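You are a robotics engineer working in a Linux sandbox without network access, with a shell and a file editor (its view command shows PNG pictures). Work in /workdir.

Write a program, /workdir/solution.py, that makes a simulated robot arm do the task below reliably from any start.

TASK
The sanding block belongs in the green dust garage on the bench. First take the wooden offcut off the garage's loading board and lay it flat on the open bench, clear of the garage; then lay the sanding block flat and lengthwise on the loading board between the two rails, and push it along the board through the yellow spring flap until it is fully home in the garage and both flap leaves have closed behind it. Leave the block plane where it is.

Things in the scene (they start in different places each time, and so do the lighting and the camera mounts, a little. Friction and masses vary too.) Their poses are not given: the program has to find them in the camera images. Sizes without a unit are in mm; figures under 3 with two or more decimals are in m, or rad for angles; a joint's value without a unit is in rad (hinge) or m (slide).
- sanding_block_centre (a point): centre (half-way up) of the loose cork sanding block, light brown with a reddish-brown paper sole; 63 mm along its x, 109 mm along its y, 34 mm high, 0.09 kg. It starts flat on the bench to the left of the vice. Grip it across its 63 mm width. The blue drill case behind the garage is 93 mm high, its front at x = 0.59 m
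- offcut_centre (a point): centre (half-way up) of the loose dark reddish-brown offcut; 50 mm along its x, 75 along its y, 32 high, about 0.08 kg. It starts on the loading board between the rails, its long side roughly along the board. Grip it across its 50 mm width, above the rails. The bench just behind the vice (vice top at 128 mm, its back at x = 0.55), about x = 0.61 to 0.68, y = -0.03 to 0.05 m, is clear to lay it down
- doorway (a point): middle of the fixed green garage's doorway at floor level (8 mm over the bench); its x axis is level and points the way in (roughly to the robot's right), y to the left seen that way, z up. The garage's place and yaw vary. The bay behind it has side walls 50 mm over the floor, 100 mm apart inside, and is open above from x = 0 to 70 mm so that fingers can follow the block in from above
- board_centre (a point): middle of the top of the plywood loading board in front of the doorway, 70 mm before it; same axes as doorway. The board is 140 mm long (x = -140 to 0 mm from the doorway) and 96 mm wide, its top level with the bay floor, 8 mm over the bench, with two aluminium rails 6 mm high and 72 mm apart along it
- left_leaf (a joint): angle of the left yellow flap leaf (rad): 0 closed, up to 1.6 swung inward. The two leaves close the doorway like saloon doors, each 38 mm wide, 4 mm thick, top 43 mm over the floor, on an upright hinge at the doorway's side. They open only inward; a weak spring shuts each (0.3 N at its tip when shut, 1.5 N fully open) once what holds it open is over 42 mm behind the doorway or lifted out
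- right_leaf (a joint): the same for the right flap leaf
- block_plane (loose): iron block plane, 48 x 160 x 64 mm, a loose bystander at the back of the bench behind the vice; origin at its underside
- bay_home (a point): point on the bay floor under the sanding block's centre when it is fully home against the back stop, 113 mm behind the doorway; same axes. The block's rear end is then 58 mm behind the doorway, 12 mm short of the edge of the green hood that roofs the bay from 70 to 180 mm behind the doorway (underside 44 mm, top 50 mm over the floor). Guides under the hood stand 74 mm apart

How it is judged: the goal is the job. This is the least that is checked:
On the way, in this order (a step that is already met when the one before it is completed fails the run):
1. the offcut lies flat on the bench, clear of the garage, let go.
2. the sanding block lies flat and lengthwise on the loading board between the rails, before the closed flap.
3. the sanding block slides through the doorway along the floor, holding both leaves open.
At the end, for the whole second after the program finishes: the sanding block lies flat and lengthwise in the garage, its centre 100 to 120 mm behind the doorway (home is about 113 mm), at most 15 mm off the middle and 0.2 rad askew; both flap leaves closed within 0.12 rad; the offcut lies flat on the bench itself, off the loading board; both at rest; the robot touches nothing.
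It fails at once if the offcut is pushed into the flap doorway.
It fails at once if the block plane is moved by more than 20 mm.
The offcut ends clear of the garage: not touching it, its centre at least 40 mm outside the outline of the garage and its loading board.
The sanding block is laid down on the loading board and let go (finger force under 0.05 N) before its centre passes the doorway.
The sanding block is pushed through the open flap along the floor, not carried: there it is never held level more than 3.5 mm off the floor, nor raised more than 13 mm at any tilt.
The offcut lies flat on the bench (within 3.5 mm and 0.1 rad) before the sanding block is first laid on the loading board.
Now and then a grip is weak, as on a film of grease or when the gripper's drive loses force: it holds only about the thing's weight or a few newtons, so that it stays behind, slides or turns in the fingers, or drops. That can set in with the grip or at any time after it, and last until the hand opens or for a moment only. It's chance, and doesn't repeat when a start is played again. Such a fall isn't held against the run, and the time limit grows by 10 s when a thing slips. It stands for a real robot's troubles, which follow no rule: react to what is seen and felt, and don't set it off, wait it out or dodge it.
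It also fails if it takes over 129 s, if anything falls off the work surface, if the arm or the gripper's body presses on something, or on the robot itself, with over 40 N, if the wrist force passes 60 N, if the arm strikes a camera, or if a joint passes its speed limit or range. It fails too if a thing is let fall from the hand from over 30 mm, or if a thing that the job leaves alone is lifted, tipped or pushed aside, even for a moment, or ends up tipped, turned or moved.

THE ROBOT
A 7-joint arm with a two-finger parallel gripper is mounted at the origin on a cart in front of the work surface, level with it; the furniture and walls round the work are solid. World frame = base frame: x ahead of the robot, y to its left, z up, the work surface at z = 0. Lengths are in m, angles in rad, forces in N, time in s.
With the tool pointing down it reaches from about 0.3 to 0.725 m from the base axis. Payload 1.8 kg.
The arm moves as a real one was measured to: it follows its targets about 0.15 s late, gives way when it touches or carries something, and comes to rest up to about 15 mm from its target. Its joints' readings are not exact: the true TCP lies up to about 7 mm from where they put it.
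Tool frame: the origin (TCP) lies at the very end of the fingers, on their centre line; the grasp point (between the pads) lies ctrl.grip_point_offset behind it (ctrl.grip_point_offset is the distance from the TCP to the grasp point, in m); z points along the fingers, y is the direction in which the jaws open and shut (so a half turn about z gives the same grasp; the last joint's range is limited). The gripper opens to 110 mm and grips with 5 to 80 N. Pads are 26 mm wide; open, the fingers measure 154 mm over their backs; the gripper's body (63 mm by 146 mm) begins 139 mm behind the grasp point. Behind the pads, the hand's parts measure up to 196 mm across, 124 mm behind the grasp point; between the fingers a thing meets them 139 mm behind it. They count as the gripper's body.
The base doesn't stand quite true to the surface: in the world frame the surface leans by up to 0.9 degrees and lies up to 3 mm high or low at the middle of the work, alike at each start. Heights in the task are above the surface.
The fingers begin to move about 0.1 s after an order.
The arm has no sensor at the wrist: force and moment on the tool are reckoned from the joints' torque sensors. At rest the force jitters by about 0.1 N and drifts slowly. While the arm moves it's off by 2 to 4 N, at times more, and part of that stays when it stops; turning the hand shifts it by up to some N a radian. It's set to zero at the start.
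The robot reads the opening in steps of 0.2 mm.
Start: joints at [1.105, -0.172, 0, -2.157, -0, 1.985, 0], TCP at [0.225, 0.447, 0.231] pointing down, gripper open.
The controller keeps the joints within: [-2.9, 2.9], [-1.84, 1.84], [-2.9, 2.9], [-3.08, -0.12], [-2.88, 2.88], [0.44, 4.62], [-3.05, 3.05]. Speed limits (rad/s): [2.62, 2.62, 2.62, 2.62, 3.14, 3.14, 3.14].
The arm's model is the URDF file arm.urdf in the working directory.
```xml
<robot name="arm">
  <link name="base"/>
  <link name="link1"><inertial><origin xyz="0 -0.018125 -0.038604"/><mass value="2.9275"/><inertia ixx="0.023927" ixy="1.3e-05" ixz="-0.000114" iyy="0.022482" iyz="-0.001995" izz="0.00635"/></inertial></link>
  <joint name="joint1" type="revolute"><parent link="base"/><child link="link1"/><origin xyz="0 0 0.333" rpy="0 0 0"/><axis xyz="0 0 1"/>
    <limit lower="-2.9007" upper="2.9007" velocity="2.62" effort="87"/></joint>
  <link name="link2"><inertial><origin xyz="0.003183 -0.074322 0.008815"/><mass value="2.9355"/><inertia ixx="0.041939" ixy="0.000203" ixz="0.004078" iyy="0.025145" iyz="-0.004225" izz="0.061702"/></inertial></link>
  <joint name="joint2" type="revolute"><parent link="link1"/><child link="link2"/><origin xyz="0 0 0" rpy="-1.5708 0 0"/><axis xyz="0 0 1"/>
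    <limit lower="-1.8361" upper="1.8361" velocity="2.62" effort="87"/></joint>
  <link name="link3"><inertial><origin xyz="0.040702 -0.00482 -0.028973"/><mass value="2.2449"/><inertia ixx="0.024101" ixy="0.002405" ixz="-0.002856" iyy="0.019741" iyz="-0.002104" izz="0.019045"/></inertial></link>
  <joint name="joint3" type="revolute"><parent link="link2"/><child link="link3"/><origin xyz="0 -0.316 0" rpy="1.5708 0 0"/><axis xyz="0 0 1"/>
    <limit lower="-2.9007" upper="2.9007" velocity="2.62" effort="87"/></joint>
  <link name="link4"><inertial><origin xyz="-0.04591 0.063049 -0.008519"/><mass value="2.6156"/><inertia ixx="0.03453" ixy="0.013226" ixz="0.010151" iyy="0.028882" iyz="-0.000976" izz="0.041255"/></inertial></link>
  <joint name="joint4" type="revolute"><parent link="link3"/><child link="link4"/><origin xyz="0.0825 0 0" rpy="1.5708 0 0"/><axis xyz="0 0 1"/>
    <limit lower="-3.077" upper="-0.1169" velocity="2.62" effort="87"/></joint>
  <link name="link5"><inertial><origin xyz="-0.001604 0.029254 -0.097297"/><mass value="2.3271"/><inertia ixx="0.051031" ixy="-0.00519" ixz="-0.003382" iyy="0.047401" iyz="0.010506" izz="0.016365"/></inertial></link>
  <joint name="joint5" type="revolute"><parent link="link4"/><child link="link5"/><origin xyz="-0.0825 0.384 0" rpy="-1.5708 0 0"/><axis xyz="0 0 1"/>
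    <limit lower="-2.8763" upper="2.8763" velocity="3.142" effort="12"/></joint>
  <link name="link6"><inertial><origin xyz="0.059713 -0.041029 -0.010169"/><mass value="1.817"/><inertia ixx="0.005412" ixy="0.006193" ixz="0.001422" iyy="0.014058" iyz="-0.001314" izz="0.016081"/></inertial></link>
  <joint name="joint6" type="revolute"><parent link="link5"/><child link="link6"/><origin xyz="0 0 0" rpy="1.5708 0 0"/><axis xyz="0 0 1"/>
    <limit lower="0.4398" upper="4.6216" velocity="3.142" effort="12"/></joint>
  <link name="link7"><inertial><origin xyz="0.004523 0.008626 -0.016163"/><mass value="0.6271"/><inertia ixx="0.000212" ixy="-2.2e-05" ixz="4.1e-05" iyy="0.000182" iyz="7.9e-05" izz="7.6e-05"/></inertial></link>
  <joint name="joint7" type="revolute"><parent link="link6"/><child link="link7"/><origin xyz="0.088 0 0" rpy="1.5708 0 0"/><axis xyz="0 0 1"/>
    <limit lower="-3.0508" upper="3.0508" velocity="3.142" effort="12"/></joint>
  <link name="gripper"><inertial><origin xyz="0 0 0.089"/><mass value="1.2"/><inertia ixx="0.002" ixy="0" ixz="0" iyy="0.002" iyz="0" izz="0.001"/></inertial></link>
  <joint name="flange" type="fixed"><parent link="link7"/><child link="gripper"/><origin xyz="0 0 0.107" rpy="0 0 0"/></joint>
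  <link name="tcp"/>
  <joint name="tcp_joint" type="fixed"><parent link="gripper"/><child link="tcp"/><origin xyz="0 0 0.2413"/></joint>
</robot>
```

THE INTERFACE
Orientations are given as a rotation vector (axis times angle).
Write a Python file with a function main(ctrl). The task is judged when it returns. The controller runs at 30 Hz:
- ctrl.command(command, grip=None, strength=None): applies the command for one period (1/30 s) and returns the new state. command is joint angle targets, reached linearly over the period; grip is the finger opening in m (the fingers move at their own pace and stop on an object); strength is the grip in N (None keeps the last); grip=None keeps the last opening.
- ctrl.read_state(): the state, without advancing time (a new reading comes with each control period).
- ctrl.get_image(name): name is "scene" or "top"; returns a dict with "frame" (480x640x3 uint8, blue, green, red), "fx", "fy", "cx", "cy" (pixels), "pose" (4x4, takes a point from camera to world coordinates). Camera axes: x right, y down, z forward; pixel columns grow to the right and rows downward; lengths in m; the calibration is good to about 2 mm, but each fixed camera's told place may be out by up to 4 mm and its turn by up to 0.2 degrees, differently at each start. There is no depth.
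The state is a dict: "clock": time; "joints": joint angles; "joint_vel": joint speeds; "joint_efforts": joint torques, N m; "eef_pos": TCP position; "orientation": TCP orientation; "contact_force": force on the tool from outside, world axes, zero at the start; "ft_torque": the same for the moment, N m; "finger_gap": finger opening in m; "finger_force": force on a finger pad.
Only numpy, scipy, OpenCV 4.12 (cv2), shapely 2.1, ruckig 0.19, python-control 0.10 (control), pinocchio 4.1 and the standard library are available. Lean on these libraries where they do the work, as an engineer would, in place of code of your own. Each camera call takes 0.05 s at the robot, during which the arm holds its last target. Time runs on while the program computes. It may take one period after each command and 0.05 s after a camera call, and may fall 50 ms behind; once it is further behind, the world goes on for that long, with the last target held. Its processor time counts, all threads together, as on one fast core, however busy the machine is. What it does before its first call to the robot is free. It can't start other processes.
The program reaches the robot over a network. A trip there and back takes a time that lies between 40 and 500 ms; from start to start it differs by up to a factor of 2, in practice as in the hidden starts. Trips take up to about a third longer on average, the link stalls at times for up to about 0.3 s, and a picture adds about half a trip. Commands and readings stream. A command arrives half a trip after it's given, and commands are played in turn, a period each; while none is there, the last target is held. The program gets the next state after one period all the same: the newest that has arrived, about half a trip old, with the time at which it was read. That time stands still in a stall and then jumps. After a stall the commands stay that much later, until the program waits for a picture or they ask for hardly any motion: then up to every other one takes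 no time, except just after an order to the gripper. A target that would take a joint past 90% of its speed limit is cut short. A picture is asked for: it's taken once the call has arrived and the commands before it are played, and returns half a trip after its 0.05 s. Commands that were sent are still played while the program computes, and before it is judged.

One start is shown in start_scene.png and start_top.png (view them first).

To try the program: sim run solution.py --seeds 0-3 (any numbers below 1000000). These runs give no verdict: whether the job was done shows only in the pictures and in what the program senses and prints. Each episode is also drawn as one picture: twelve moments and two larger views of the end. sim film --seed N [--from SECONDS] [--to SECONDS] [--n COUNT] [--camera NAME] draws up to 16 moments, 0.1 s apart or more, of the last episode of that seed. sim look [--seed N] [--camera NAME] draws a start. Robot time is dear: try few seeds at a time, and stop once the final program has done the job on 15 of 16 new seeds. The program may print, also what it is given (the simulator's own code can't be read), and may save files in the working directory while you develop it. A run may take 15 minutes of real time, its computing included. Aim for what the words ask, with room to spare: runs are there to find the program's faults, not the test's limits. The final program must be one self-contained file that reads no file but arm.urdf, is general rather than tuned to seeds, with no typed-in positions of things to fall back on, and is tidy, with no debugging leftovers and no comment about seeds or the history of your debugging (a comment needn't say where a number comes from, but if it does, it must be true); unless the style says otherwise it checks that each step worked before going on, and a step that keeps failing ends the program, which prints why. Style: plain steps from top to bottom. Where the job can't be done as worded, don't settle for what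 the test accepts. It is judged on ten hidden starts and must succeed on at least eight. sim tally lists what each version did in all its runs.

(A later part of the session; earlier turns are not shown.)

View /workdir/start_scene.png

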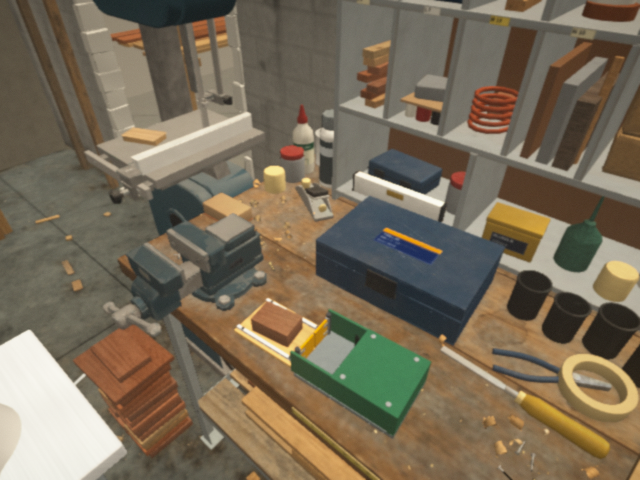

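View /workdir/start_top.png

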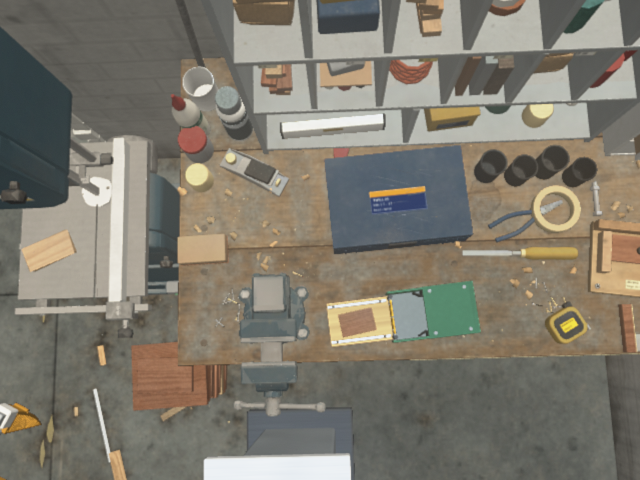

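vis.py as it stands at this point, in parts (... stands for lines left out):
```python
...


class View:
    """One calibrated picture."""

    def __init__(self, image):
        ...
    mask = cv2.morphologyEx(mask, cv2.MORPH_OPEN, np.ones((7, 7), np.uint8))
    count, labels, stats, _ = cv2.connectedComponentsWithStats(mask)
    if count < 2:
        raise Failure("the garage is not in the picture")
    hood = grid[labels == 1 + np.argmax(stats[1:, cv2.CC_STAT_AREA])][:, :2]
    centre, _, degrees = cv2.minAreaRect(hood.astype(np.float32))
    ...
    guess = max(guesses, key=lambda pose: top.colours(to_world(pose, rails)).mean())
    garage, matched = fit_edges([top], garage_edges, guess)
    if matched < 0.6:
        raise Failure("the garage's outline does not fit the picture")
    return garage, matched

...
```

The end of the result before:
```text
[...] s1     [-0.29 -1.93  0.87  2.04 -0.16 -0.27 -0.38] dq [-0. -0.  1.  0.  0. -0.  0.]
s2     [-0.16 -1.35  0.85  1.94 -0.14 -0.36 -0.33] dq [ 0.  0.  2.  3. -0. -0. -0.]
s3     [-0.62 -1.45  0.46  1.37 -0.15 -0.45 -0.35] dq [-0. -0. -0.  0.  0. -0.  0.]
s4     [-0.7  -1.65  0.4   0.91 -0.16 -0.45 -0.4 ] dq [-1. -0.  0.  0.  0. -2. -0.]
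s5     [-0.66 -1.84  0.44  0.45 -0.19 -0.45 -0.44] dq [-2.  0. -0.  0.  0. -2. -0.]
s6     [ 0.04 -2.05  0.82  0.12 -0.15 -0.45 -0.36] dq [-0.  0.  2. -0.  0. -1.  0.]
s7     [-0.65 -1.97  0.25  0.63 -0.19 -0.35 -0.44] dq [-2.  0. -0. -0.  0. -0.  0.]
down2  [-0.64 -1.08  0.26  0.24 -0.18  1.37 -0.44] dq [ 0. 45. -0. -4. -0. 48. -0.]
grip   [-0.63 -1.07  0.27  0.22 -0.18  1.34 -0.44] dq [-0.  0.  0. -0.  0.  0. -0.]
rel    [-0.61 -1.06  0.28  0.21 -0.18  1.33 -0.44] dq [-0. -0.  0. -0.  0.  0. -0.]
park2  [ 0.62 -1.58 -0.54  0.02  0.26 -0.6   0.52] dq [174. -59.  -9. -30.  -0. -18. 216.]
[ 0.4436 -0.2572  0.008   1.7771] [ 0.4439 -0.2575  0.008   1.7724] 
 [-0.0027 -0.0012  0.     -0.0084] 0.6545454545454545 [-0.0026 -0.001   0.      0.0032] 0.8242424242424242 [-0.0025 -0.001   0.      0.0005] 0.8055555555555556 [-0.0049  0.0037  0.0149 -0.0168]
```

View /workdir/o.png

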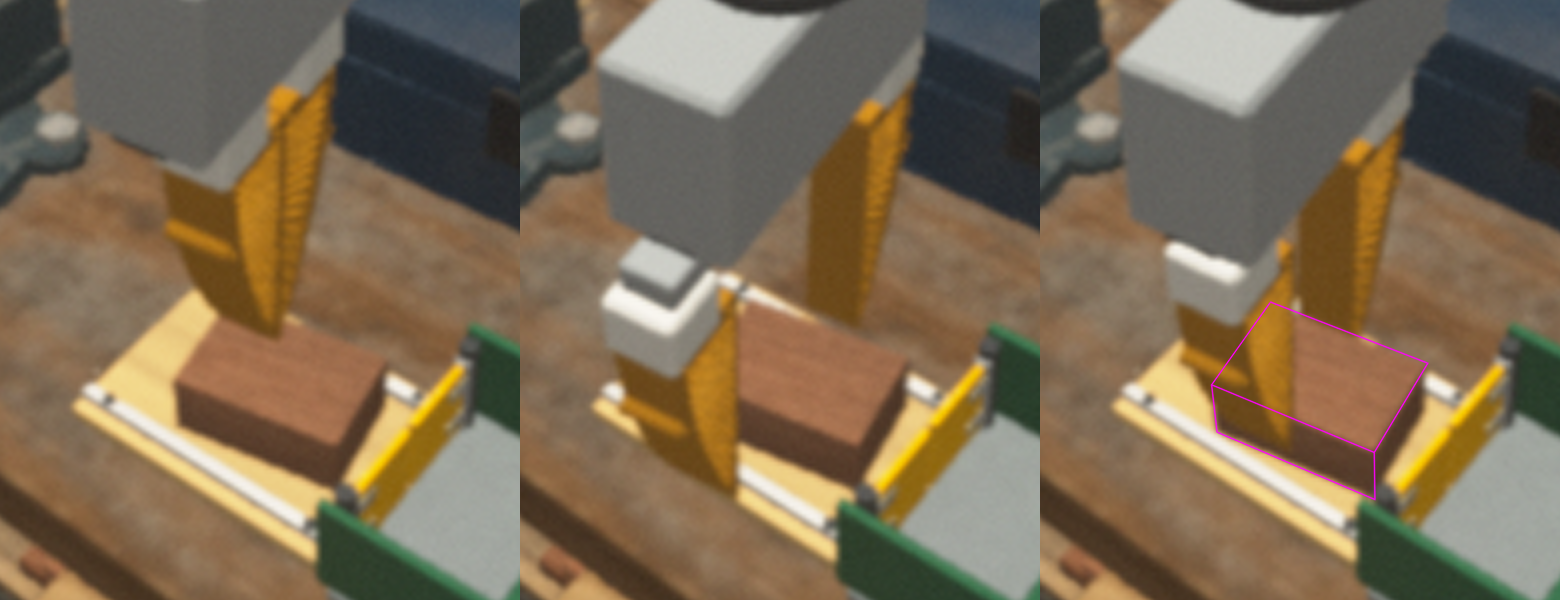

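```bash
cd /workdir; cat > solution.py <<'E'
"""Clears the offcut off the loading board, lays the sanding block there and pushes it into its garage.

Units are m, rad, N and s. A pose is (x, y, z, heading). For a thing, z is its underside and the heading
runs along its length; for the hand, z is the fingertips and the jaws close across the heading.
"""
import cv2
import numpy as np
import pinocchio as pin
from scipy.optimize import least_squares

cv2.setNumThreads(1)

# Things (length, width, height) and the garage, measured from its doorway.
BLOCK = np.array([0.109, 0.063, 0.034])
OFFCUT = np.array([0.075, 0.050, 0.032])
FLOOR = 0.008
BOARD_LENGTH, BOARD_WIDTH, RAIL_GAP = 0.140, 0.096, 0.072
HOOD_FRONT, HOOD_BACK, HOOD_WIDTH, HOOD_TOP = 0.070, 0.180, 0.112, 0.050
LEAF_TOP = 0.043
HOME = 0.113

# Free places of the workspace.
OFFCUT_SPOT = np.array([0.645, 0.0, 0.0, 0.0])      # in the clear patch behind the vice
LANE = [(0.59, 0.10), (0.59, -0.06)]                # a way round the vice, over open bench
PARK = np.array([0.31, 0.05, 0.20, np.pi / 2])      # leaves both cameras a clear view
TRAVEL_HEIGHT = 0.18
SEARCH_AREA = (0.36, 0.74, -0.56, 0.26)             # x and y range of the bench that is searched
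CELL = 0.002                                        # grid of the maps made from a picture

# Hand and arm.
PERIOD = 1 / 30
PAD_WIDTH = 0.026
GRIP_FORCE = 40.0
GRIP_DEPTH = 0.021                                  # fingertips below the top of a gripped thing
TOUCH_FORCE, FORCE_LIMIT = 6.0, 28.0
JOINT_STIFFNESS = np.diag([40.0, 30, 50, 25, 35, 25, 10])
FLANGE_STIFFNESS = np.diag([750.0, 750, 750, 15, 15, 15])
JOINT_FRICTION = np.array([0.58, 0.55, 0.78, 0.9, 0.25, 0.85, 0.42])
JOINT_SAG = np.array([0.0, -1.5, 0.0, 1.0, 0.0, 0.42, 0.0])
ATTEMPTS = 4


class Failure(Exception):
    """The job cannot be completed."""


class Mishap(Exception):
    """A step went wrong in a way that another attempt may put right."""


# ---------------------------------------------------------------- geometry

def wrap(angle, period=2 * np.pi):
    return (angle + period / 2) % period - period / 2


def turn(heading):
    c, s = np.cos(heading), np.sin(heading)
    return np.array([[c, -s, 0], [s, c, 0], [0, 0, 1]])


def to_world(pose, points):
    return np.asarray(points) @ turn(pose[3]).T + pose[:3]


def to_local(pose, points):
    return (np.asarray(points) - pose[:3]) @ turn(pose[3])


def moved(pose, along=0.0, across=0.0, up=0.0):
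    return np.append(to_world(pose, [along, across, up]), pose[3])


def at_height(pose, z):
    return np.array([pose[0], pose[1], z, pose[3]])


# ---------------------------------------------------------------- vision

class View:
    """One calibrated picture."""

    def __init__(self, image):
        self.frame = image["frame"].astype(np.float32)
        self.focal = np.array([image["fx"], image["fy"]])
        self.centre = np.array([image["cx"], image["cy"]])
        self.rotation = np.array(image["pose"])[:3, :3]
        self.position = np.array(image["pose"])[:3, 3]

    def project(self, points):
        local = (points - self.position) @ self.rotation
        return local[..., :2] / local[..., 2:] * self.focal + self.centre

    def sample(self, pixels):
        return cv2.remap(self.frame, pixels.astype(np.float32), None, cv2.INTER_CUBIC,
                         borderMode=cv2.BORDER_REPLICATE)

    def colours(self, points):
        return self.sample(self.project(points))


def level_grid(xs, ys, z):
    x, y = np.meshgrid(xs, ys)
    return np.dstack([x, y, np.full_like(x, z)])


def bench_grid(z):
    return level_grid(np.arange(*SEARCH_AREA[:2], CELL), np.arange(*SEARCH_AREA[2:], CELL), z)


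def rectangle(x0, x1, half_width, z):
    """Right, front, left and rear edge of a level rectangle."""
    corners = np.array([[x0, -half_width, z], [x1, -half_width, z], [x1, half_width, z], [x0, half_width, z]])
    return [(corners[i], corners[(i + 1) % 4]) for i in range(4)]


def box_edges(size, eye):
    """The edges of a box that a camera at `eye` (in the box's frame) sees well."""
    length, width, height = size
    edges = rectangle(-length / 2, length / 2, width / 2, height)
    for (a, b), outward in zip(rectangle(-length / 2, length / 2, width / 2, 0), ([0, -1], [1, 0], [0, 1], [-1, 0])):
        if (eye - a)[:2] @ outward > 0.4 * eye[2]:
            edges += [(a, b), (a, a + [0, 0, height]), (b, b + [0, 0, height])]
    return edges


def fit_edges(view, edges, pose):
    """Shifts and turns a model until its edges lie on the picture's.

    Returns the pose and the share of the model's edges that found a match."""
    points, tangents = [], []
    for a, b in edges:
        length = np.linalg.norm(b - a)
        for s in np.arange(0.005, length - 0.004, 0.002):
            points.append(a + (b - a) * s / length)
            tangents.append((b - a) / length)
    points, tangents = np.array(points), np.array(tangents)

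    def placed(values):
        return np.insert(values, 2, pose[2])

    def misfit(values):
        return np.sum((view.project(to_world(placed(values), points)) - found) * normal, axis=1)[valid]

    values = pose[[0, 1, 3]]
    for reach in (5.0, 3.0, 1.5):
        pixels = view.project(to_world(placed(values), points))
        tangent = view.project(to_world(placed(values), points + 1e-3 * tangents)) - pixels
        tangent /= np.linalg.norm(tangent, axis=1, keepdims=True)
        normal = tangent[:, ::-1] * [1, -1]
        steps = np.arange(-reach - 1, reach + 1.01, 0.25)
        across = pixels[:, None] + steps[:, None] * normal[:, None]
        profile = sum(view.sample(across + k * tangent[:, None]) for k in (-1, 0, 1)) / 3
        contrast, offsets = np.linalg.norm(profile[:, 6:] - profile[:, :-6], axis=2), steps[3:-3]
        likeliest = offsets[np.argmax(contrast * np.exp(-0.5 * (offsets / reach) ** 2), axis=1)]
        contrast *= np.abs(offsets - likeliest[:, None]) < 1.1
        peak = offsets[np.argmax(contrast, axis=1)]
        found = pixels + peak[:, None] * normal
        valid = (contrast.max(axis=1) > 6) & (np.abs(peak) <= reach)
        if valid.sum() < 20:
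            return pose, 0.0
        values = least_squares(misfit, values, loss="cauchy", f_scale=0.6, x_scale="jac", max_nfev=12).x
    return placed(values), np.sum(np.abs(misfit(values)) < 0.8) / len(points)


def fit_box(view, size, guess):
    return fit_edges(view, box_edges(size, to_local(guess, view.position)), guess)


def find_box(top, size, score, grid, allowed):
    """Fits a box where a rectangle of its size stands out most against its rim on a map of scores."""
    margin = 40
    rows, cols = np.nonzero(allowed)
    window = np.s_[max(rows.min() - margin, 0):rows.max() + margin, max(cols.min() - margin, 0):cols.max() + margin]
    score, grid, allowed = score[window].astype(np.float32), grid[window], allowed[window]
    x, y = np.meshgrid(*[np.arange(-margin, margin + 1) * CELL] * 2)
    best, guess = -np.inf, None
    for heading in np.arange(0, np.pi, np.pi / 36):
        c, s = np.cos(heading), np.sin(heading)
        outside = np.maximum(np.abs(c * x + s * y) - size[0] / 2, np.abs(c * y - s * x) - size[1] / 2)
        inside, rim = outside < 0, (outside > 0) & (outside < 0.010)
        response = cv2.filter2D(score, -1, (inside / inside.sum() - rim / rim.sum()).astype(np.float32))
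        response[~allowed] = -np.inf
        cell = np.unravel_index(np.argmax(response), response.shape)
        if response[cell] > best:
            best, guess = response[cell], np.append(grid[cell] - [0, 0, size[2]], heading)
    return fit_box(top, size, guess)


def find_garage(top):
    """Pose of the doorway: the green hood gives a first guess, the edges of hood and board refine it."""
    grid = bench_grid(FLOOR + HOOD_TOP)
    blue, green, red = cv2.split(top.colours(grid))
    mask = ((green > 1.2 * red) & (green > 1.08 * blue) & (green > 50)).astype(np.uint8)
    mask = cv2.morphologyEx(mask, cv2.MORPH_OPEN, np.ones((7, 7), np.uint8))
    count, labels, stats, _ = cv2.connectedComponentsWithStats(mask)
    if count < 2:
        raise Failure("the garage is not in the picture")
    hood = grid[labels == 1 + np.argmax(stats[1:, cv2.CC_STAT_AREA])][:, :2]
    centre, _, degrees = cv2.minAreaRect(hood.astype(np.float32))
    guesses = [moved(np.array([*centre, FLOOR, wrap(heading)]), along=-(HOOD_FRONT + HOOD_BACK) / 2)
               for heading in np.radians(degrees) + np.arange(4) * np.pi / 2]
    rails = level_grid(np.linspace(-0.13, -0.01, 20), [-0.04, 0.04], 0.0)
    guess = max(guesses, key=lambda pose: top.colours(to_world(pose, rails)).mean())
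    right, _, left, rear = rectangle(-BOARD_LENGTH, 0, BOARD_WIDTH / 2, 0)
    edges = [right, left, rear] + rectangle(HOOD_FRONT, HOOD_BACK, HOOD_WIDTH / 2, HOOD_TOP)
    garage, matched = fit_edges(top, edges, guess)
    if matched < 0.5:
        raise Failure("the garage's outline does not fit the picture")
    return garage


class Thing:
    """A loose box: its size, its colour from above and where it was last seen."""

    def __init__(self, name, size, top, pose, matched):
        if matched < 0.4:
            raise Failure(f"the {name} is not to be seen lying flat")
        self.name, self.size, self.first_view, self.first_pose, self.pose = name, size, top, pose, pose
        face = level_grid(np.linspace(-0.4, 0.4, 12) * size[0], np.linspace(-0.4, 0.4, 8) * size[1], size[2])
        self.colour = np.median(top.colours(to_world(pose, face)), axis=(0, 1))
        self.height_known = True

    def find_again(self, top, garage):
        """Looks for the thing's colour where the picture has changed, and where it lay at first."""
        grid = bench_grid(FLOOR / 2 + self.size[2])
        colours = top.colours(grid)
        changed = np.linalg.norm(colours - self.first_view.colours(grid), axis=2) > 6
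        changed |= np.all(np.abs(to_local(self.first_pose, grid)[..., :2]) < self.size[:2] / 2 + 0.004, axis=2)
        gain = np.clip(colours @ self.colour / (self.colour @ self.colour), 0.88, 1.12)
        unlike = np.linalg.norm(colours - gain[..., None] * self.colour, axis=2)
        score = changed * np.exp(-0.5 * (unlike / 10) ** 2)
        density = cv2.blur(score, (21, 21))
        pose, _ = find_box(top, self.size, score, grid, density >= 0.6 * density.max())
        on_board = over_board(garage, pose)
        self.pose, matched = fit_box(top, self.size, at_height(pose, FLOOR if on_board else 0.0))
        self.height_known = on_board or np.linalg.norm((self.pose - self.first_pose)[:2]) < 0.02
        if density.max() < 0.3 or matched < 0.3:
            raise Failure(f"the {self.name} is no longer to be seen lying flat")


def over_board(garage, pose):
    x, y, _ = to_local(garage, pose[:3])
    return -BOARD_LENGTH < x < 0 and abs(y) < BOARD_WIDTH / 2


def find_offcut(top, garage):
    """The dark rectangle on the pale loading board."""
    grid = bench_grid(FLOOR + OFFCUT[2])
    local = to_local(garage, grid)
    allowed = (np.abs(local[..., 0] + BOARD_LENGTH / 2) < 0.045) & (np.abs(local[..., 1]) < 0.02)
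    return Thing("offcut", OFFCUT, top, *find_box(top, OFFCUT, -top.colours(grid)[..., 1], grid, allowed))


def find_block(top):
    """The light brown rectangle on the bench left of the vice."""
    grid = bench_grid(BLOCK[2])
    blue, green, red = cv2.split(top.colours(grid))
    brown = (red > 1.15 * blue) & (red > 1.05 * green)
    bench = np.median(red[brown])
    score = np.where(brown, np.clip(red, bench, 1.6 * bench), bench)
    allowed = (grid[..., 1] > 0.08) & (grid[..., 0] < 0.70)
    return Thing("sanding block", BLOCK, top, *find_box(top, BLOCK, score, grid, allowed))


def leaf_tips(top, garage):
    """How far behind the doorway the yellow of each leaf is seen, near its tip."""
    xs = np.arange(-0.008, 0.040, 0.0005)
    tips = []
    for side in (-1, 1):
        strip = top.colours(to_world(garage, level_grid(xs, side * np.linspace(0.006, 0.014, 5), LEAF_TOP)))
        blue, green, red = strip.mean(axis=0).T
        tips.append(xs[np.argmax((green - blue) / (red + 20))])
    return np.array(tips)


def block_depth(top, garage, block):
    """How far behind the doorway the block's centre is, from its rear end in the open bay; None if it's not there."""
    xs = np.arange(0.010, HOOD_FRONT - 0.002, 0.0005)
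    strip = top.colours(to_world(garage, level_grid(xs, np.linspace(-0.015, 0.015, 9), BLOCK[2]))).mean(axis=0)
    cork = np.linalg.norm(strip - block.colour, axis=1) < 0.14 * np.linalg.norm(block.colour)
    return xs[np.argmax(cork)] + BLOCK[0] / 2 if cork.sum() >= 4 else None


# ---------------------------------------------------------------- arm

class Arm:
    """Moves the hand, pointing down, and makes up for the joints' friction and sag."""

    def __init__(self, ctrl):
        self.model = pin.buildModelFromUrdf("arm.urdf")
        self.data = self.model.createData()
        self.ctrl, self.state = ctrl, ctrl.read_state()
        self.joints, self.goal = np.array(self.state["joints"]), self.pose()
        self.sag = JOINT_SAG.copy()
        self.direction = np.zeros(7)        # the way each joint is meant to slide, -1 to 1
        self.torque = np.zeros(7)           # added to the targets through the arm's stiffness
        self.opening, self.held_width = 0.110, None
        self.delay = 0.6                    # from a command until its effect shows in the readings

    def pose(self):
        rotation = pin.exp3(np.array(self.state["orientation"]))
        return np.append(self.state["eef_pos"], np.arctan2(rotation[1, 0], rotation[0, 0]))

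    def force(self):
        return np.array(self.state["contact_force"])

    def picture(self, camera):
        return View(self.ctrl.get_image(camera))

    def jacobian(self, joints, frame):
        return pin.computeFrameJacobian(self.model, self.data, joints, self.model.getFrameId(frame),
                                        pin.LOCAL_WORLD_ALIGNED)

    def stiffness(self):
        jacobian = self.jacobian(self.joints, "gripper")
        return JOINT_STIFFNESS + jacobian.T @ FLANGE_STIFFNESS @ jacobian

    def solve(self, pose):
        """Joint angles for a pose, with the third joint left alone."""
        rotation, joints = turn(pose[3]) @ np.diag([1, -1, -1]), self.joints.copy()
        for _ in range(2):
            jacobian = self.jacobian(joints, "tcp") * [1, 1, 0, 1, 1, 1, 1]
            tcp = pin.updateFramePlacement(self.model, self.data, self.model.getFrameId("tcp"))
            error = np.append(pose[:3] - tcp.translation, pin.log3(rotation @ tcp.rotation.T))
            joints += jacobian.T @ np.linalg.solve(jacobian @ jacobian.T + 1e-5 * np.eye(6), error)
        return joints

    def step(self):
        joints = self.solve(self.goal)
        self.direction = np.clip(self.direction + (joints - self.joints) / 0.001, -1, 1)
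        self.joints = joints
        wanted = self.sag + JOINT_FRICTION * self.direction
        self.torque += np.clip(wanted - self.torque, -0.4 * JOINT_FRICTION, 0.4 * JOINT_FRICTION)
        target = joints + np.linalg.solve(self.stiffness(), self.torque)
        self.state = self.ctrl.command(target, self.opening, GRIP_FORCE)
        if self.held_width and self.state["finger_gap"] < self.held_width - 0.012:
            self.held_width = None
            raise Mishap("it slipped out of the fingers")

    def wait(self, seconds):
        for _ in range(round(seconds / PERIOD)):
            self.step()

    def rest(self):
        """Waits until the readings show the arm standing still after the last command."""
        self.wait(self.delay)
        still = 0
        for _ in range(45):
            clock = self.state["clock"]
            self.step()
            if self.state["clock"] > clock:
                still = still + 1 if np.abs(self.state["joint_vel"]).max() < 0.008 else 0
            if still >= 2:
                return

    def move(self, *poses, speed=0.5):
        """Goes through poses on straight lines with rounded corners; backs off if it bumps into something."""
        start, overlap = self.goal, 0.3
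        legs = np.diff([start, *poses], axis=0)
        spans = np.maximum(np.linalg.norm(legs[:, :3], axis=1) / speed, np.abs(legs[:, 3]) / 1.6)
        durations = np.maximum(1.5 * spans + 0.35, 0.5)
        begins = np.cumsum(durations - overlap) - (durations - overlap)
        path = [start]
        for t in np.arange(PERIOD, begins[-1] + durations[-1] + PERIOD, PERIOD):
            u = np.clip((t - begins) / durations, 0, 1)
            self.goal = start + (u ** 3 * (10 - 15 * u + 6 * u ** 2)) @ legs
            path.append(self.goal)
            self.step()
            if np.linalg.norm(self.force()) > FORCE_LIMIT and t > 2 * self.delay:
                for self.goal in path[:-30:-1]:
                    self.step()
                raise Mishap("the hand bumped into something")

    def settle(self, tolerance):
        """Comes to rest and corrects what friction leaves, until the hand is within tolerance across the jaws."""
        for _ in range(4):
            self.rest()
            along, across, up = np.abs(to_local(self.goal, self.pose()[:3]))
            if max(across, along / 2, up / 2, 0.08 * abs(wrap(self.pose()[3] - self.goal[3]))) < tolerance:
                return
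            error = self.joints - self.state["joints"]
            resisted = self.torque + self.stiffness() @ error
            self.sag = np.clip(self.sag, resisted - JOINT_FRICTION, resisted + JOINT_FRICTION)
            self.direction = np.where(np.abs(error) > 0.001, np.sign(error), self.direction)
            self.wait(0.15)

    def feel(self, end, speed, threshold=TOUCH_FORCE):
        """Goes slowly towards a pose until something resists. Returns the pose there, or None if nothing did."""
        start, unloaded = self.goal, self.force()
        distance = np.linalg.norm((end - start)[:3])
        way = (end - start)[:3] / distance
        travel = np.linspace(0, 1, int(distance / speed / PERIOD) + 2)
        for share in np.append(travel, np.ones(round((self.delay + 0.3) / PERIOD))):
            self.goal = start + share * (end - start)
            self.step()
            if (unloaded - self.force()) @ way > threshold:
                contact = self.pose()
                overrun = max((self.goal - contact)[:3] @ way - 0.002, 0)
                self.move(self.goal - np.append(overrun * way, 0))
                return contact
        return None

    def set_fingers(self, opening):
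        """Opens or closes the fingers and waits until they stand still."""
        self.opening = opening
        self.wait(self.delay + 0.25)
        for _ in range(10):
            before = self.state
            self.wait(0.1)
            if self.state["clock"] > before["clock"] and abs(self.state["finger_gap"] - before["finger_gap"]) < 5e-4:
                return

    def travel(self, pose, via=(), speed=0.5):
        """Rises, crosses over everything on the bench and comes down to a pose."""
        poses = [at_height(self.goal, TRAVEL_HEIGHT)] if self.goal[2] < TRAVEL_HEIGHT - 0.005 else []
        for share, (x, y) in zip(np.linspace(0, 1, len(via) + 2)[1:], via):
            poses.append(np.array([x, y, TRAVEL_HEIGHT, self.goal[3] + share * (pose[3] - self.goal[3])]))
        if pose[2] < TRAVEL_HEIGHT:
            poses.append(at_height(pose, TRAVEL_HEIGHT))
        self.move(*poses, pose, speed=speed)


class Registration:
    """The level offset between places as the top camera sees them and as the arm's joints give them.

    A gripped thing is centred between the jaws, so each sight of one measures the offset across them."""

    def __init__(self):
        self.rows, self.values = list(np.eye(2) / 0.006), [0.0, 0.0]

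    def add(self, hand, seen, uncertainty):
        across, offset = turn(hand[3])[:2, 1], (hand - seen)[:2]
        if abs(across @ offset) < 0.018:
            self.rows.append(across / uncertainty)
            self.values.append(across @ offset / uncertainty)

    def hand_pose(self, seen, z):
        """Hand pose over a seen pose, with the one of the two equal headings that suits the last joint."""
        x, y = seen[:2] + np.linalg.lstsq(np.array(self.rows), np.array(self.values), rcond=None)[0]
        easy = np.arctan2(y, x) + 1.2
        return np.array([x, y, z, easy + wrap(seen[3] - easy, np.pi)])


# ---------------------------------------------------------------- steps

def look(arm):
    """Takes the arm out of the way and a picture from above."""
    arm.travel(PARK)
    arm.wait(0.1)
    return arm.picture("top")


def touch_top(arm, registration, thing):
    """Feels with closed fingers for the height of a thing's top, in the arm's own reading."""
    expected = thing.pose[2] + thing.size[2]
    arm.opening = 0.0
    arm.travel(registration.hand_pose(thing.pose, expected + 0.025 if thing.height_known else TRAVEL_HEIGHT))
    arm.rest()
    contact = arm.feel(at_height(arm.goal, expected - 0.022), speed=0.022 if thing.height_known else 0.030)
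    if contact is None:
        raise Mishap("it is not where it was seen")
    if contact[2] > expected + 0.02:
        # It lies on something, so it is nearer the camera on the same line of sight.
        eye = thing.first_view.position
        thing.pose[:2] += (eye - thing.pose[:3])[:2] * (contact[2] - expected) / (eye[2] - expected)
    return contact[2]


def grip(arm, registration, thing, top_height):
    """Grips a thing across its width. Returns the height of the fingertips over its underside."""
    width = thing.size[1]
    arm.move(at_height(arm.goal, top_height + 0.010))
    arm.opening = min(width + 0.042, 0.108)
    arm.move(registration.hand_pose(thing.pose, top_height + 0.010))
    arm.settle(0.003)
    if arm.feel(at_height(arm.goal, top_height - GRIP_DEPTH), speed=0.030) is not None:
        if arm.pose()[2] > top_height - GRIP_DEPTH / 2:
            raise Mishap("a finger came down on something")
    for _ in range(3):
        arm.set_fingers(0.0)
        if abs(arm.state["finger_gap"] - width) > 0.008:
            raise Mishap("the fingers did not close on its sides")
        if arm.state["finger_force"] > GRIP_FORCE / 2:
            arm.held_width = width
            return arm.pose()[2] - (top_height - thing.size[2])
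        print(f"weak grip on the {thing.name}: gripping again")
        arm.set_fingers(width + 0.02)
    raise Mishap("the grip stays weak")


def lower(arm, height, tolerance):
    """Lowers the held thing until it touches; `height` is where that is expected. Returns the hand's pose."""
    arm.settle(tolerance)
    contact = arm.feel(at_height(arm.goal, height - 0.016), speed=0.022)
    if contact is None:
        arm.move(at_height(arm.goal, arm.pose()[2] + 0.002))
        return arm.pose()
    return contact


def let_go(arm):
    """Opens the fingers a little. Returns the pose in which the hand left the thing."""
    width, arm.held_width = arm.held_width, None
    arm.set_fingers(width + 0.022)
    return arm.pose()


def recover(arm, thing, mishap):
    """After a mishap: sets down whatever is still held, and opens the hand."""
    print(f"{thing.name}: {mishap}")
    if arm.held_width:
        arm.held_width = None
        arm.rest()
        arm.feel(at_height(arm.goal, 0.0), speed=0.030)
    arm.set_fingers(thing.size[1] + 0.025)


def clear_offcut(arm, registration, garage, offcut, scene):
    """Moves the offcut to the open bench. Returns the board's height as the arm reads it, and the last picture."""
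    in_scene, matched = fit_box(scene, OFFCUT, fit_box(scene, OFFCUT, offcut.pose)[0])
    untouched, floor = matched > 0.5, None
    for _ in range(ATTEMPTS):
        left_at = None
        try:
            top_height = touch_top(arm, registration, offcut)
            if floor is None:
                floor = top_height - OFFCUT[2]
            tips = grip(arm, registration, offcut, top_height)
            if untouched:
                # The side camera shows how far the closing jaws have shifted the offcut.
                gripped, matched = fit_box(arm.picture("scene"), OFFCUT, in_scene)
                if matched > 0.35:
                    registration.add(arm.pose(), offcut.pose + gripped - in_scene, 0.0007)
            height = floor - FLOOR + tips
            arm.travel(registration.hand_pose(OFFCUT_SPOT, height + 0.030), speed=0.4)
            lower(arm, height, 0.006)
            left_at = let_go(arm)
        except Mishap as mishap:
            recover(arm, offcut, mishap)
        untouched = False
        top = look(arm)
        offcut.find_again(top, garage)
        if left_at is not None and np.linalg.norm((offcut.pose - OFFCUT_SPOT)[:2]) < 0.04:
            registration.add(left_at, offcut.pose, 0.002)
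            return floor, top
    raise Failure("the offcut could not be laid on the bench")


def seat_block(arm, place, height):
    """Lowers the held block onto the board; if it lands on a rail, tries beside. Says whether it got right down."""
    landings = []
    for across in (0.0, 0.005, -0.005):
        if landings:
            clear = landings[-1][1] + 0.008
            arm.move(at_height(arm.goal, clear), at_height(moved(place, across=across), clear))
        landings.append((across, lower(arm, height, 0.0012)[2]))
        if landings[-1][1] < height + 0.003:
            return True
    across, lowest = min(landings, key=lambda landing: landing[1] + abs(landing[0]) / 2)
    clear = landings[-1][1] + 0.008
    arm.move(at_height(arm.goal, clear), at_height(moved(place, across=across), clear))
    lower(arm, lowest, 0.002)
    return False


def between_rails(garage, pose):
    x, y, _ = to_local(garage, pose[:3])
    askew = abs(wrap(pose[3] - garage[3], np.pi))
    across = abs(y) + (BLOCK[1] + BLOCK[0] * askew) / 2
    return across < RAIL_GAP / 2 + 0.002 and -BOARD_LENGTH - 0.005 < x - BLOCK[0] / 2 and x + BLOCK[0] / 2 < 0


def load_block(arm, registration, garage, block, floor):
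    """Lays the sanding block on the loading board between the rails."""
    board = moved(garage, along=-BOARD_LENGTH / 2)
    for _ in range(ATTEMPTS):
        left_at, seated = None, False
        try:
            top_height = touch_top(arm, registration, block)
            if between_rails(garage, block.pose) and top_height < floor + BLOCK[2] + 0.0015:
                return
            height = floor + grip(arm, registration, block, top_height)
            place = registration.hand_pose(board, height + 0.028)
            if over_board(garage, block.pose):
                arm.move(at_height(arm.goal, max(place[2], arm.goal[2] + 0.02)), place, speed=0.15)
            else:
                arm.travel(place, via=[point for point in LANE if point[1] < arm.goal[1]], speed=0.4)
            seated = seat_block(arm, place, height)
            left_at = let_go(arm)
        except Mishap as mishap:
            recover(arm, block, mishap)
        block.find_again(look(arm), garage)
        if seated and between_rails(garage, block.pose):
            registration.add(left_at, block.pose, 0.0007)
            return
    raise Failure("the sanding block could not be laid between the rails")


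def push_home(arm, registration, garage, block, floor, leaves_shut):
    """Pushes the block along the floor to the back stop, and checks that the flap has closed behind it."""
    reach = (BLOCK[0] + PAD_WIDTH) / 2      # from the block's centre to the middle of the pushing fingers
    height = floor + 0.014
    depth, clearance = to_local(garage, block.pose[:3])[0], 0.011
    for _ in range(ATTEMPTS):
        start, near, end = (registration.hand_pose(moved(garage, along=x - reach), height)
                            for x in (depth - clearance, max(HOME - 0.015, depth), HOME + 0.012))
        near[3] = end[3] = start[3]
        arm.opening = 0.014
        try:
            arm.travel(at_height(start, floor + HOOD_TOP + 0.008))
            arm.settle(0.002)
            if arm.feel(start, speed=0.030) is not None:
                clearance += 0.006
                raise Mishap("the fingers came down on something")
            if arm.feel(near, speed=0.035, threshold=14.0) is None:
                arm.feel(end, speed=0.015, threshold=9.0)
            arm.move(np.append(to_world(np.append(arm.pose()[:3], garage[3]), [-0.004, 0, 0]), start[3]))
        except Mishap as mishap:
            print(f"push: {mishap}")
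        top = look(arm)
        seen = block_depth(top, garage, block)
        if seen is not None and seen > HOME - 0.006:
            if np.any(leaf_tips(top, garage) - leaves_shut > 0.004):
                raise Failure("the block is home but the flap has not closed")
            return seen
        if seen is not None and seen > BLOCK[0] / 2 + 0.012:
            depth = seen
    raise Failure("the sanding block could not be pushed home")


def main(ctrl):
    arm, registration = Arm(ctrl), Registration()
    try:
        began = ctrl.read_state()["clock"]
        top, scene = arm.picture("top"), arm.picture("scene")
        arm.delay = np.clip((ctrl.read_state()["clock"] - began) / 2, 0.2, 0.8)
        garage = find_garage(top)
        offcut, block = find_offcut(top, garage), find_block(top)
        leaves_shut = leaf_tips(top, garage)

        floor, top = clear_offcut(arm, registration, garage, offcut, scene)
        print(f"{arm.state['clock']:.0f} s: the offcut lies on the bench")

        load_block(arm, registration, garage, block, floor)
        print(f"{arm.state['clock']:.0f} s: the sanding block lies between the rails")

        depth = push_home(arm, registration, garage, block, floor, leaves_shut)
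        print(f"{arm.state['clock']:.0f} s: the sanding block is home, {1000 * depth:.0f} mm in, and the flap is shut")
    except (Failure, Mishap) as reason:
        print(f"stopped: {reason}")
E
cat > dbg_tail.py <<'E'

import pickle as _p, time as _t, sys as _s
np.set_printoptions(precision=1,suppress=True,linewidth=200)
_main=main; _L=[]; _P=[]; _A=[]
def _wrapf(cls,name,show):
    f=getattr(cls,name) if cls else globals()[name]
    def g(*a,**k):
        t0=_A[0].state['clock'] if _A else 0
        r=f(*a,**k); s=show(a,k,r)
        if s is not None: print('%.1f-%.1f'%(t0,_A[0].state['clock'] if _A else 0),name,s)
        return r
    setattr(cls,name,g) if cls else globals().__setitem__(name,g)
_wrapf(Arm,'__init__',lambda a,k,r:_A.append(a[0]))
_wrapf(Arm,'step',lambda a,k,r:_L.append((a[0].goal.copy(),a[0].joints.copy(),a[0].torque.copy(),a[0].pose(),a[0].state)))
_wrapf(Arm,'picture',lambda a,k,r:_P.append((a[1],len(_L),r.__dict__)))
_wrapf(Arm,'rest',lambda a,k,r:(to_local(a[0].goal,a[0].pose()[:3])*1e3,round((a[0].pose()[3]-a[0].goal[3])*1e3),(a[0].joints-a[0].state['joints'])*1e3,(a[0].torque+a[0].stiffness()@(a[0].joints-a[0].state['joints']))*10,a[0].direction.round().astype(int)).__repr__().replace('array',''))
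_wrapf(Arm,'feel',lambda a,k,r:(a[1]*1e3,None if r is None else (r-a[1])*1e3,(a[0].pose()-a[1])*1e3,a[0].force()).__repr__().replace('array',''))
_wrapf(Arm,'set_fingers',lambda a,k,r:(round(a[0].state['finger_gap']*1e3,1),round(a[0].state['finger_force'],1),round(float(a[0].delay),2)))
_wrapf(Registration,'add',lambda a,k,r:((a[1]-a[2])*1e3,(a[0].hand_pose(a[2],0)-a[2])[:2]*1e3))
_wrapf(None,'fit_edges',lambda a,k,r:(r[0]*1e3,round(float(r[1]),2)))
_wrapf(None,'between_rails',lambda a,k,r:(to_local(a[0],a[1][:3])*1e3,wrap(a[1][3]-a[0][3],np.pi),r))
_wrapf(None,'leaf_tips',lambda a,k,r:r*1e3)
def main(ctrl):
    try: _main(ctrl)
    finally:
        n='data/run_%d.pkl'%(_t.time()*1000%1e9);print(n)
        _p.dump((_L,_P),open(n,'wb'))
E
cat solution.py dbg_tail.py > dbg.py; sim run dbg.py --seeds 1
```

```text
seed 1: ran (57.33 s, 0.69 s of it while the program computed)
  peaks (forces smoothed over 0.04 s; joint_speed as a share of its limit): {'wrist_N': 12.04, 'joint_speed': 0.62}
  printed:
    0.0-0.0 fit_edges (array([  443.6,  -249.1,     8. , -1460.3]), 1.0)
    0.0-0.0 fit_edges (array([ 434.8, -173.1,    8. , 1649.2]), 1.0)
    0.0-0.0 fit_edges (array([ 563.2,  154.8,    0. , 1593.4]), 0.91)
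    0.0-0.0 leaf_tips [-1. -1.]
    0.0-0.0 fit_edges (array([ 441. , -176.3,    8. , 1605. ]), 0.81)
    0.0-0.0 fit_edges (array([ 441.6, -176.3,    8. , 1634.4]), 0.8)
    3.8-4.6 rest (([-1.4, -1.3, -3.7]), -2, ([-11.2,  -7. ,  12.8,   5.5,   0.5, -19.9,  -0.8]), ([ -7.3, -23.6,   9.3,  12.4,  -0.1,   9.1,  -4.6]), ([-1,  1,  0, -1,  0,  1, -1]))
    4.6-6.6 feel (([ 434.8, -173.1,   18. , 1649.2]), ([-1.3, -0.4, 26.5, -2.1]), ([-1.2, -0.4, 26.2, -2. ]), ([-2.2,  3.7, 12. ]))
    7.6-7.9 rest (([-1.2, -1.1, -0.6]), -2, ([-11.2,  -6.3,  12.5,  -6.5,   0.5,   1.7,  -0.8]), ([ -7.9, -24. ,   8.6,  14.2,  -0.1,  -4.8,  -4.5]), ([-1, -1,  0,  1,  0, -1, -1]))
    7.9-9.7 feel (([ 434.8, -173.1,   23.5, 1649.2]), None, ([-1.4, -0.5, -0.5, -1.9]), ([2.3, 3. , 1.3]))
    9.7-10.4 set_fingers (47.9, 40.0, 0.35)
    10.4-10.4 fit_edges (array([ 435.1, -176.5,    8. , 1624.1]), 0.73)
    10.4-10.4 add (array([ 5.7, -0.5, 15.1,  8.4]), array([5.5, 0.4]))
    14.0-14.7 rest (([ 3.3,  1. , -4.6]), 5, ([  1.9,  -9.2,  -3.2,   0.5,   0.5, -17.9,   3.6]), ([  2.5, -33.2,  -5.4,  12.1,   0.4,   9. ,   5.3]), ([ 1,  1,  0, -1,  0,  1,  1]))
    14.7-17.2 feel (([650.5,   0.4,  -0.9,   0. ]), ([ 0.8,  1. , 13.7,  4.7]), ([ 1.5,  1. , 13.4,  3.7]), ([-5.9,  0.9, 10.2]))
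    17.2-17.9 set_fingers (72.0, 0.0, 0.35)
    20.4-20.4 fit_edges (array([636.5,   9.2,   4. , -13.1]), 0.85)
    20.4-20.4 fit_edges (array([637.2,   9.8,   0. , -11.5]), 0.92)
    20.4-20.4 add (array([14.8, -8.4, 12.6, 15.2]), array([ 6.1, -7.6]))
    20 s: the offcut lies on the bench
    22.7-23.5 rest (([ 0.9, -2.9, -3.3]), 4, ([  3. ,  -6.4,  -3.2,   2.8,   0.5, -18.1,   3.6]), ([  6.2, -24.5,  -2.4,   8.8,   0.5,   8.3,   5.1]), ([ 1,  1,  0, -1,  0,  1,  1]))
    23.5-25.4 feel (([ 569.3,  147.3,   12. , 1593.4]), ([-0.3,  0.1, 25. ,  3.9]), ([ 0.1,  0.2, 24.6,  3.9]), ([ 0.5,  2.1, 11.1]))
    25.4-25.4 between_rails (array([-388.3,  163.4,   -8. ]), np.float64(-0.08790859579405286), np.False_)
    26.5-27.0 rest (([ 0.8, -2.7, -1.2]), 4, ([ 3. , -8.3, -3.2, -8.6,  0.5, -1.1,  3.6]), ([  6.2, -27.3,  -2.4,  14.4,   0.5,  -6. ,   5.1]), ([ 1, -1,  0,  1,  0, -1,  1]))
    27.0-28.7 feel (([ 569.3,  147.3,   16. , 1593.4]), None, ([-0.2,  0.2, -0.8,  3.9]), ([ 1.6,  2. , -1. ]))
    28.7-29.4 set_fingers (61.1, 40.0, 0.35)
    32.6-33.4 rest (([-1. ,  0.3, -4.8]), -1, ([ -5.5,  -9.1,   7.3,   4.7,   0.5, -16.1,   0.9]), ([ -4.8, -29.2,   6.8,  16.8,   0.1,  11.7,  -4.2]), ([-1,  1,  0, -1,  0,  1, -1]))
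    33.5-34.3 rest (([-0.2, -0.4, -0.1]), 1, ([-3.8, -1.8,  3.5, -2.4,  0.5,  1.5,  0.9]), ([ -7.9, -29.9,   8.9,  17. ,   0.3,  -4.3,  -3.9]), ([-1, -1,  1,  1,  0, -1, -1]))
    34.3-36.7 feel (([ 442. , -187.1,    8.8, 1681.3]), ([-2.4,  0.9, 16.4,  1.3]), ([-2.4,  0.9, 16.3,  1.3]), ([-1.1,  3.3, 11.7]))
    36.7-37.5 set_fingers (85.0, 0.0, 0.35)
    39.3-39.3 fit_edges (array([ 434.3, -176.3,    4. , 1678.6]), 0.81)
    39.3-39.3 fit_edges (array([ 434.2, -176.2,    8. , 1677.8]), 0.82)
    39.3-39.3 between_rails (array([-73.5,  -1.3,   0. ]), np.float64(-0.0035618177128675654), np.True_)
    39.3-39.3 add (array([  6.1, -10.2,  17.7,   5.1]), array([ 6. , -7.6]))
    39 s: the sanding block lies between the rails
    41.3-42.1 rest (([-0.8,  0.8, -2.1]), -2, ([  7.2,   1.7,  -5.5,  10.3,   0.5, -14.7,  -0.8]), ([  0. , -24.2,   8. ,  14. ,  -0. ,  11.1,  -4.6]), ([-1,  1,  1, -1,  0,  1, -1]))
    42.1-44.3 feel (([ 432.8, -105.6,   26.5, 1681.3]), None, ([-2.2, -0.3,  1.5, -2.1]), ([ 1.8,  2.3, -0. ]))
    44.3-50.2 feel (([ 452.9, -287.1,   26.5, 1681.3]), None, ([-0.7,  2.3,  2.7, -2.8]), ([0.6, 2.7, 2.6]))
    50.2-52.7 feel (([ 455.9, -313.9,   26.5, 1681.3]), None, ([-3.3,  9.6,  2.5,  2.7]), ([1.4, 6.9, 2.3]))
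    55.3-55.3 leaf_tips [-1. -1.]
    55 s: the sanding block is home, 116 mm in, and the flap is shut
    data/run_218274193.pkl
seed 1 drawn, picture: /workdir/pics/film_4_1.png
1 run
```

View /workdir/pics/film_4_1.png

```bash
cd /workdir; cat > v.py <<'E'
import pickle,sys,glob,os,cv2,numpy as np
f=sys.argv[1] if len(sys.argv)>1 else max(glob.glob('data/run*'),key=os.path.getmtime)
L,P=pickle.load(open(f,'rb'))
t=[cv2.resize(p[2]['frame'].astype('u1')[170:370,160:520] if p[0]=='top' else p[2]['frame'].astype('u1')[220:420,160:520],None,fx=2.5,fy=2.5,interpolation=cv2.INTER_CUBIC) for p in P[2:]]
if len(t)%2:t.append(t[0]*0)
cv2.imwrite('o.png',np.vstack([np.hstack(t[i:i+2]) for i in range(0,len(t),2)]))
E
python3 v.py
```

View /workdir/o.png

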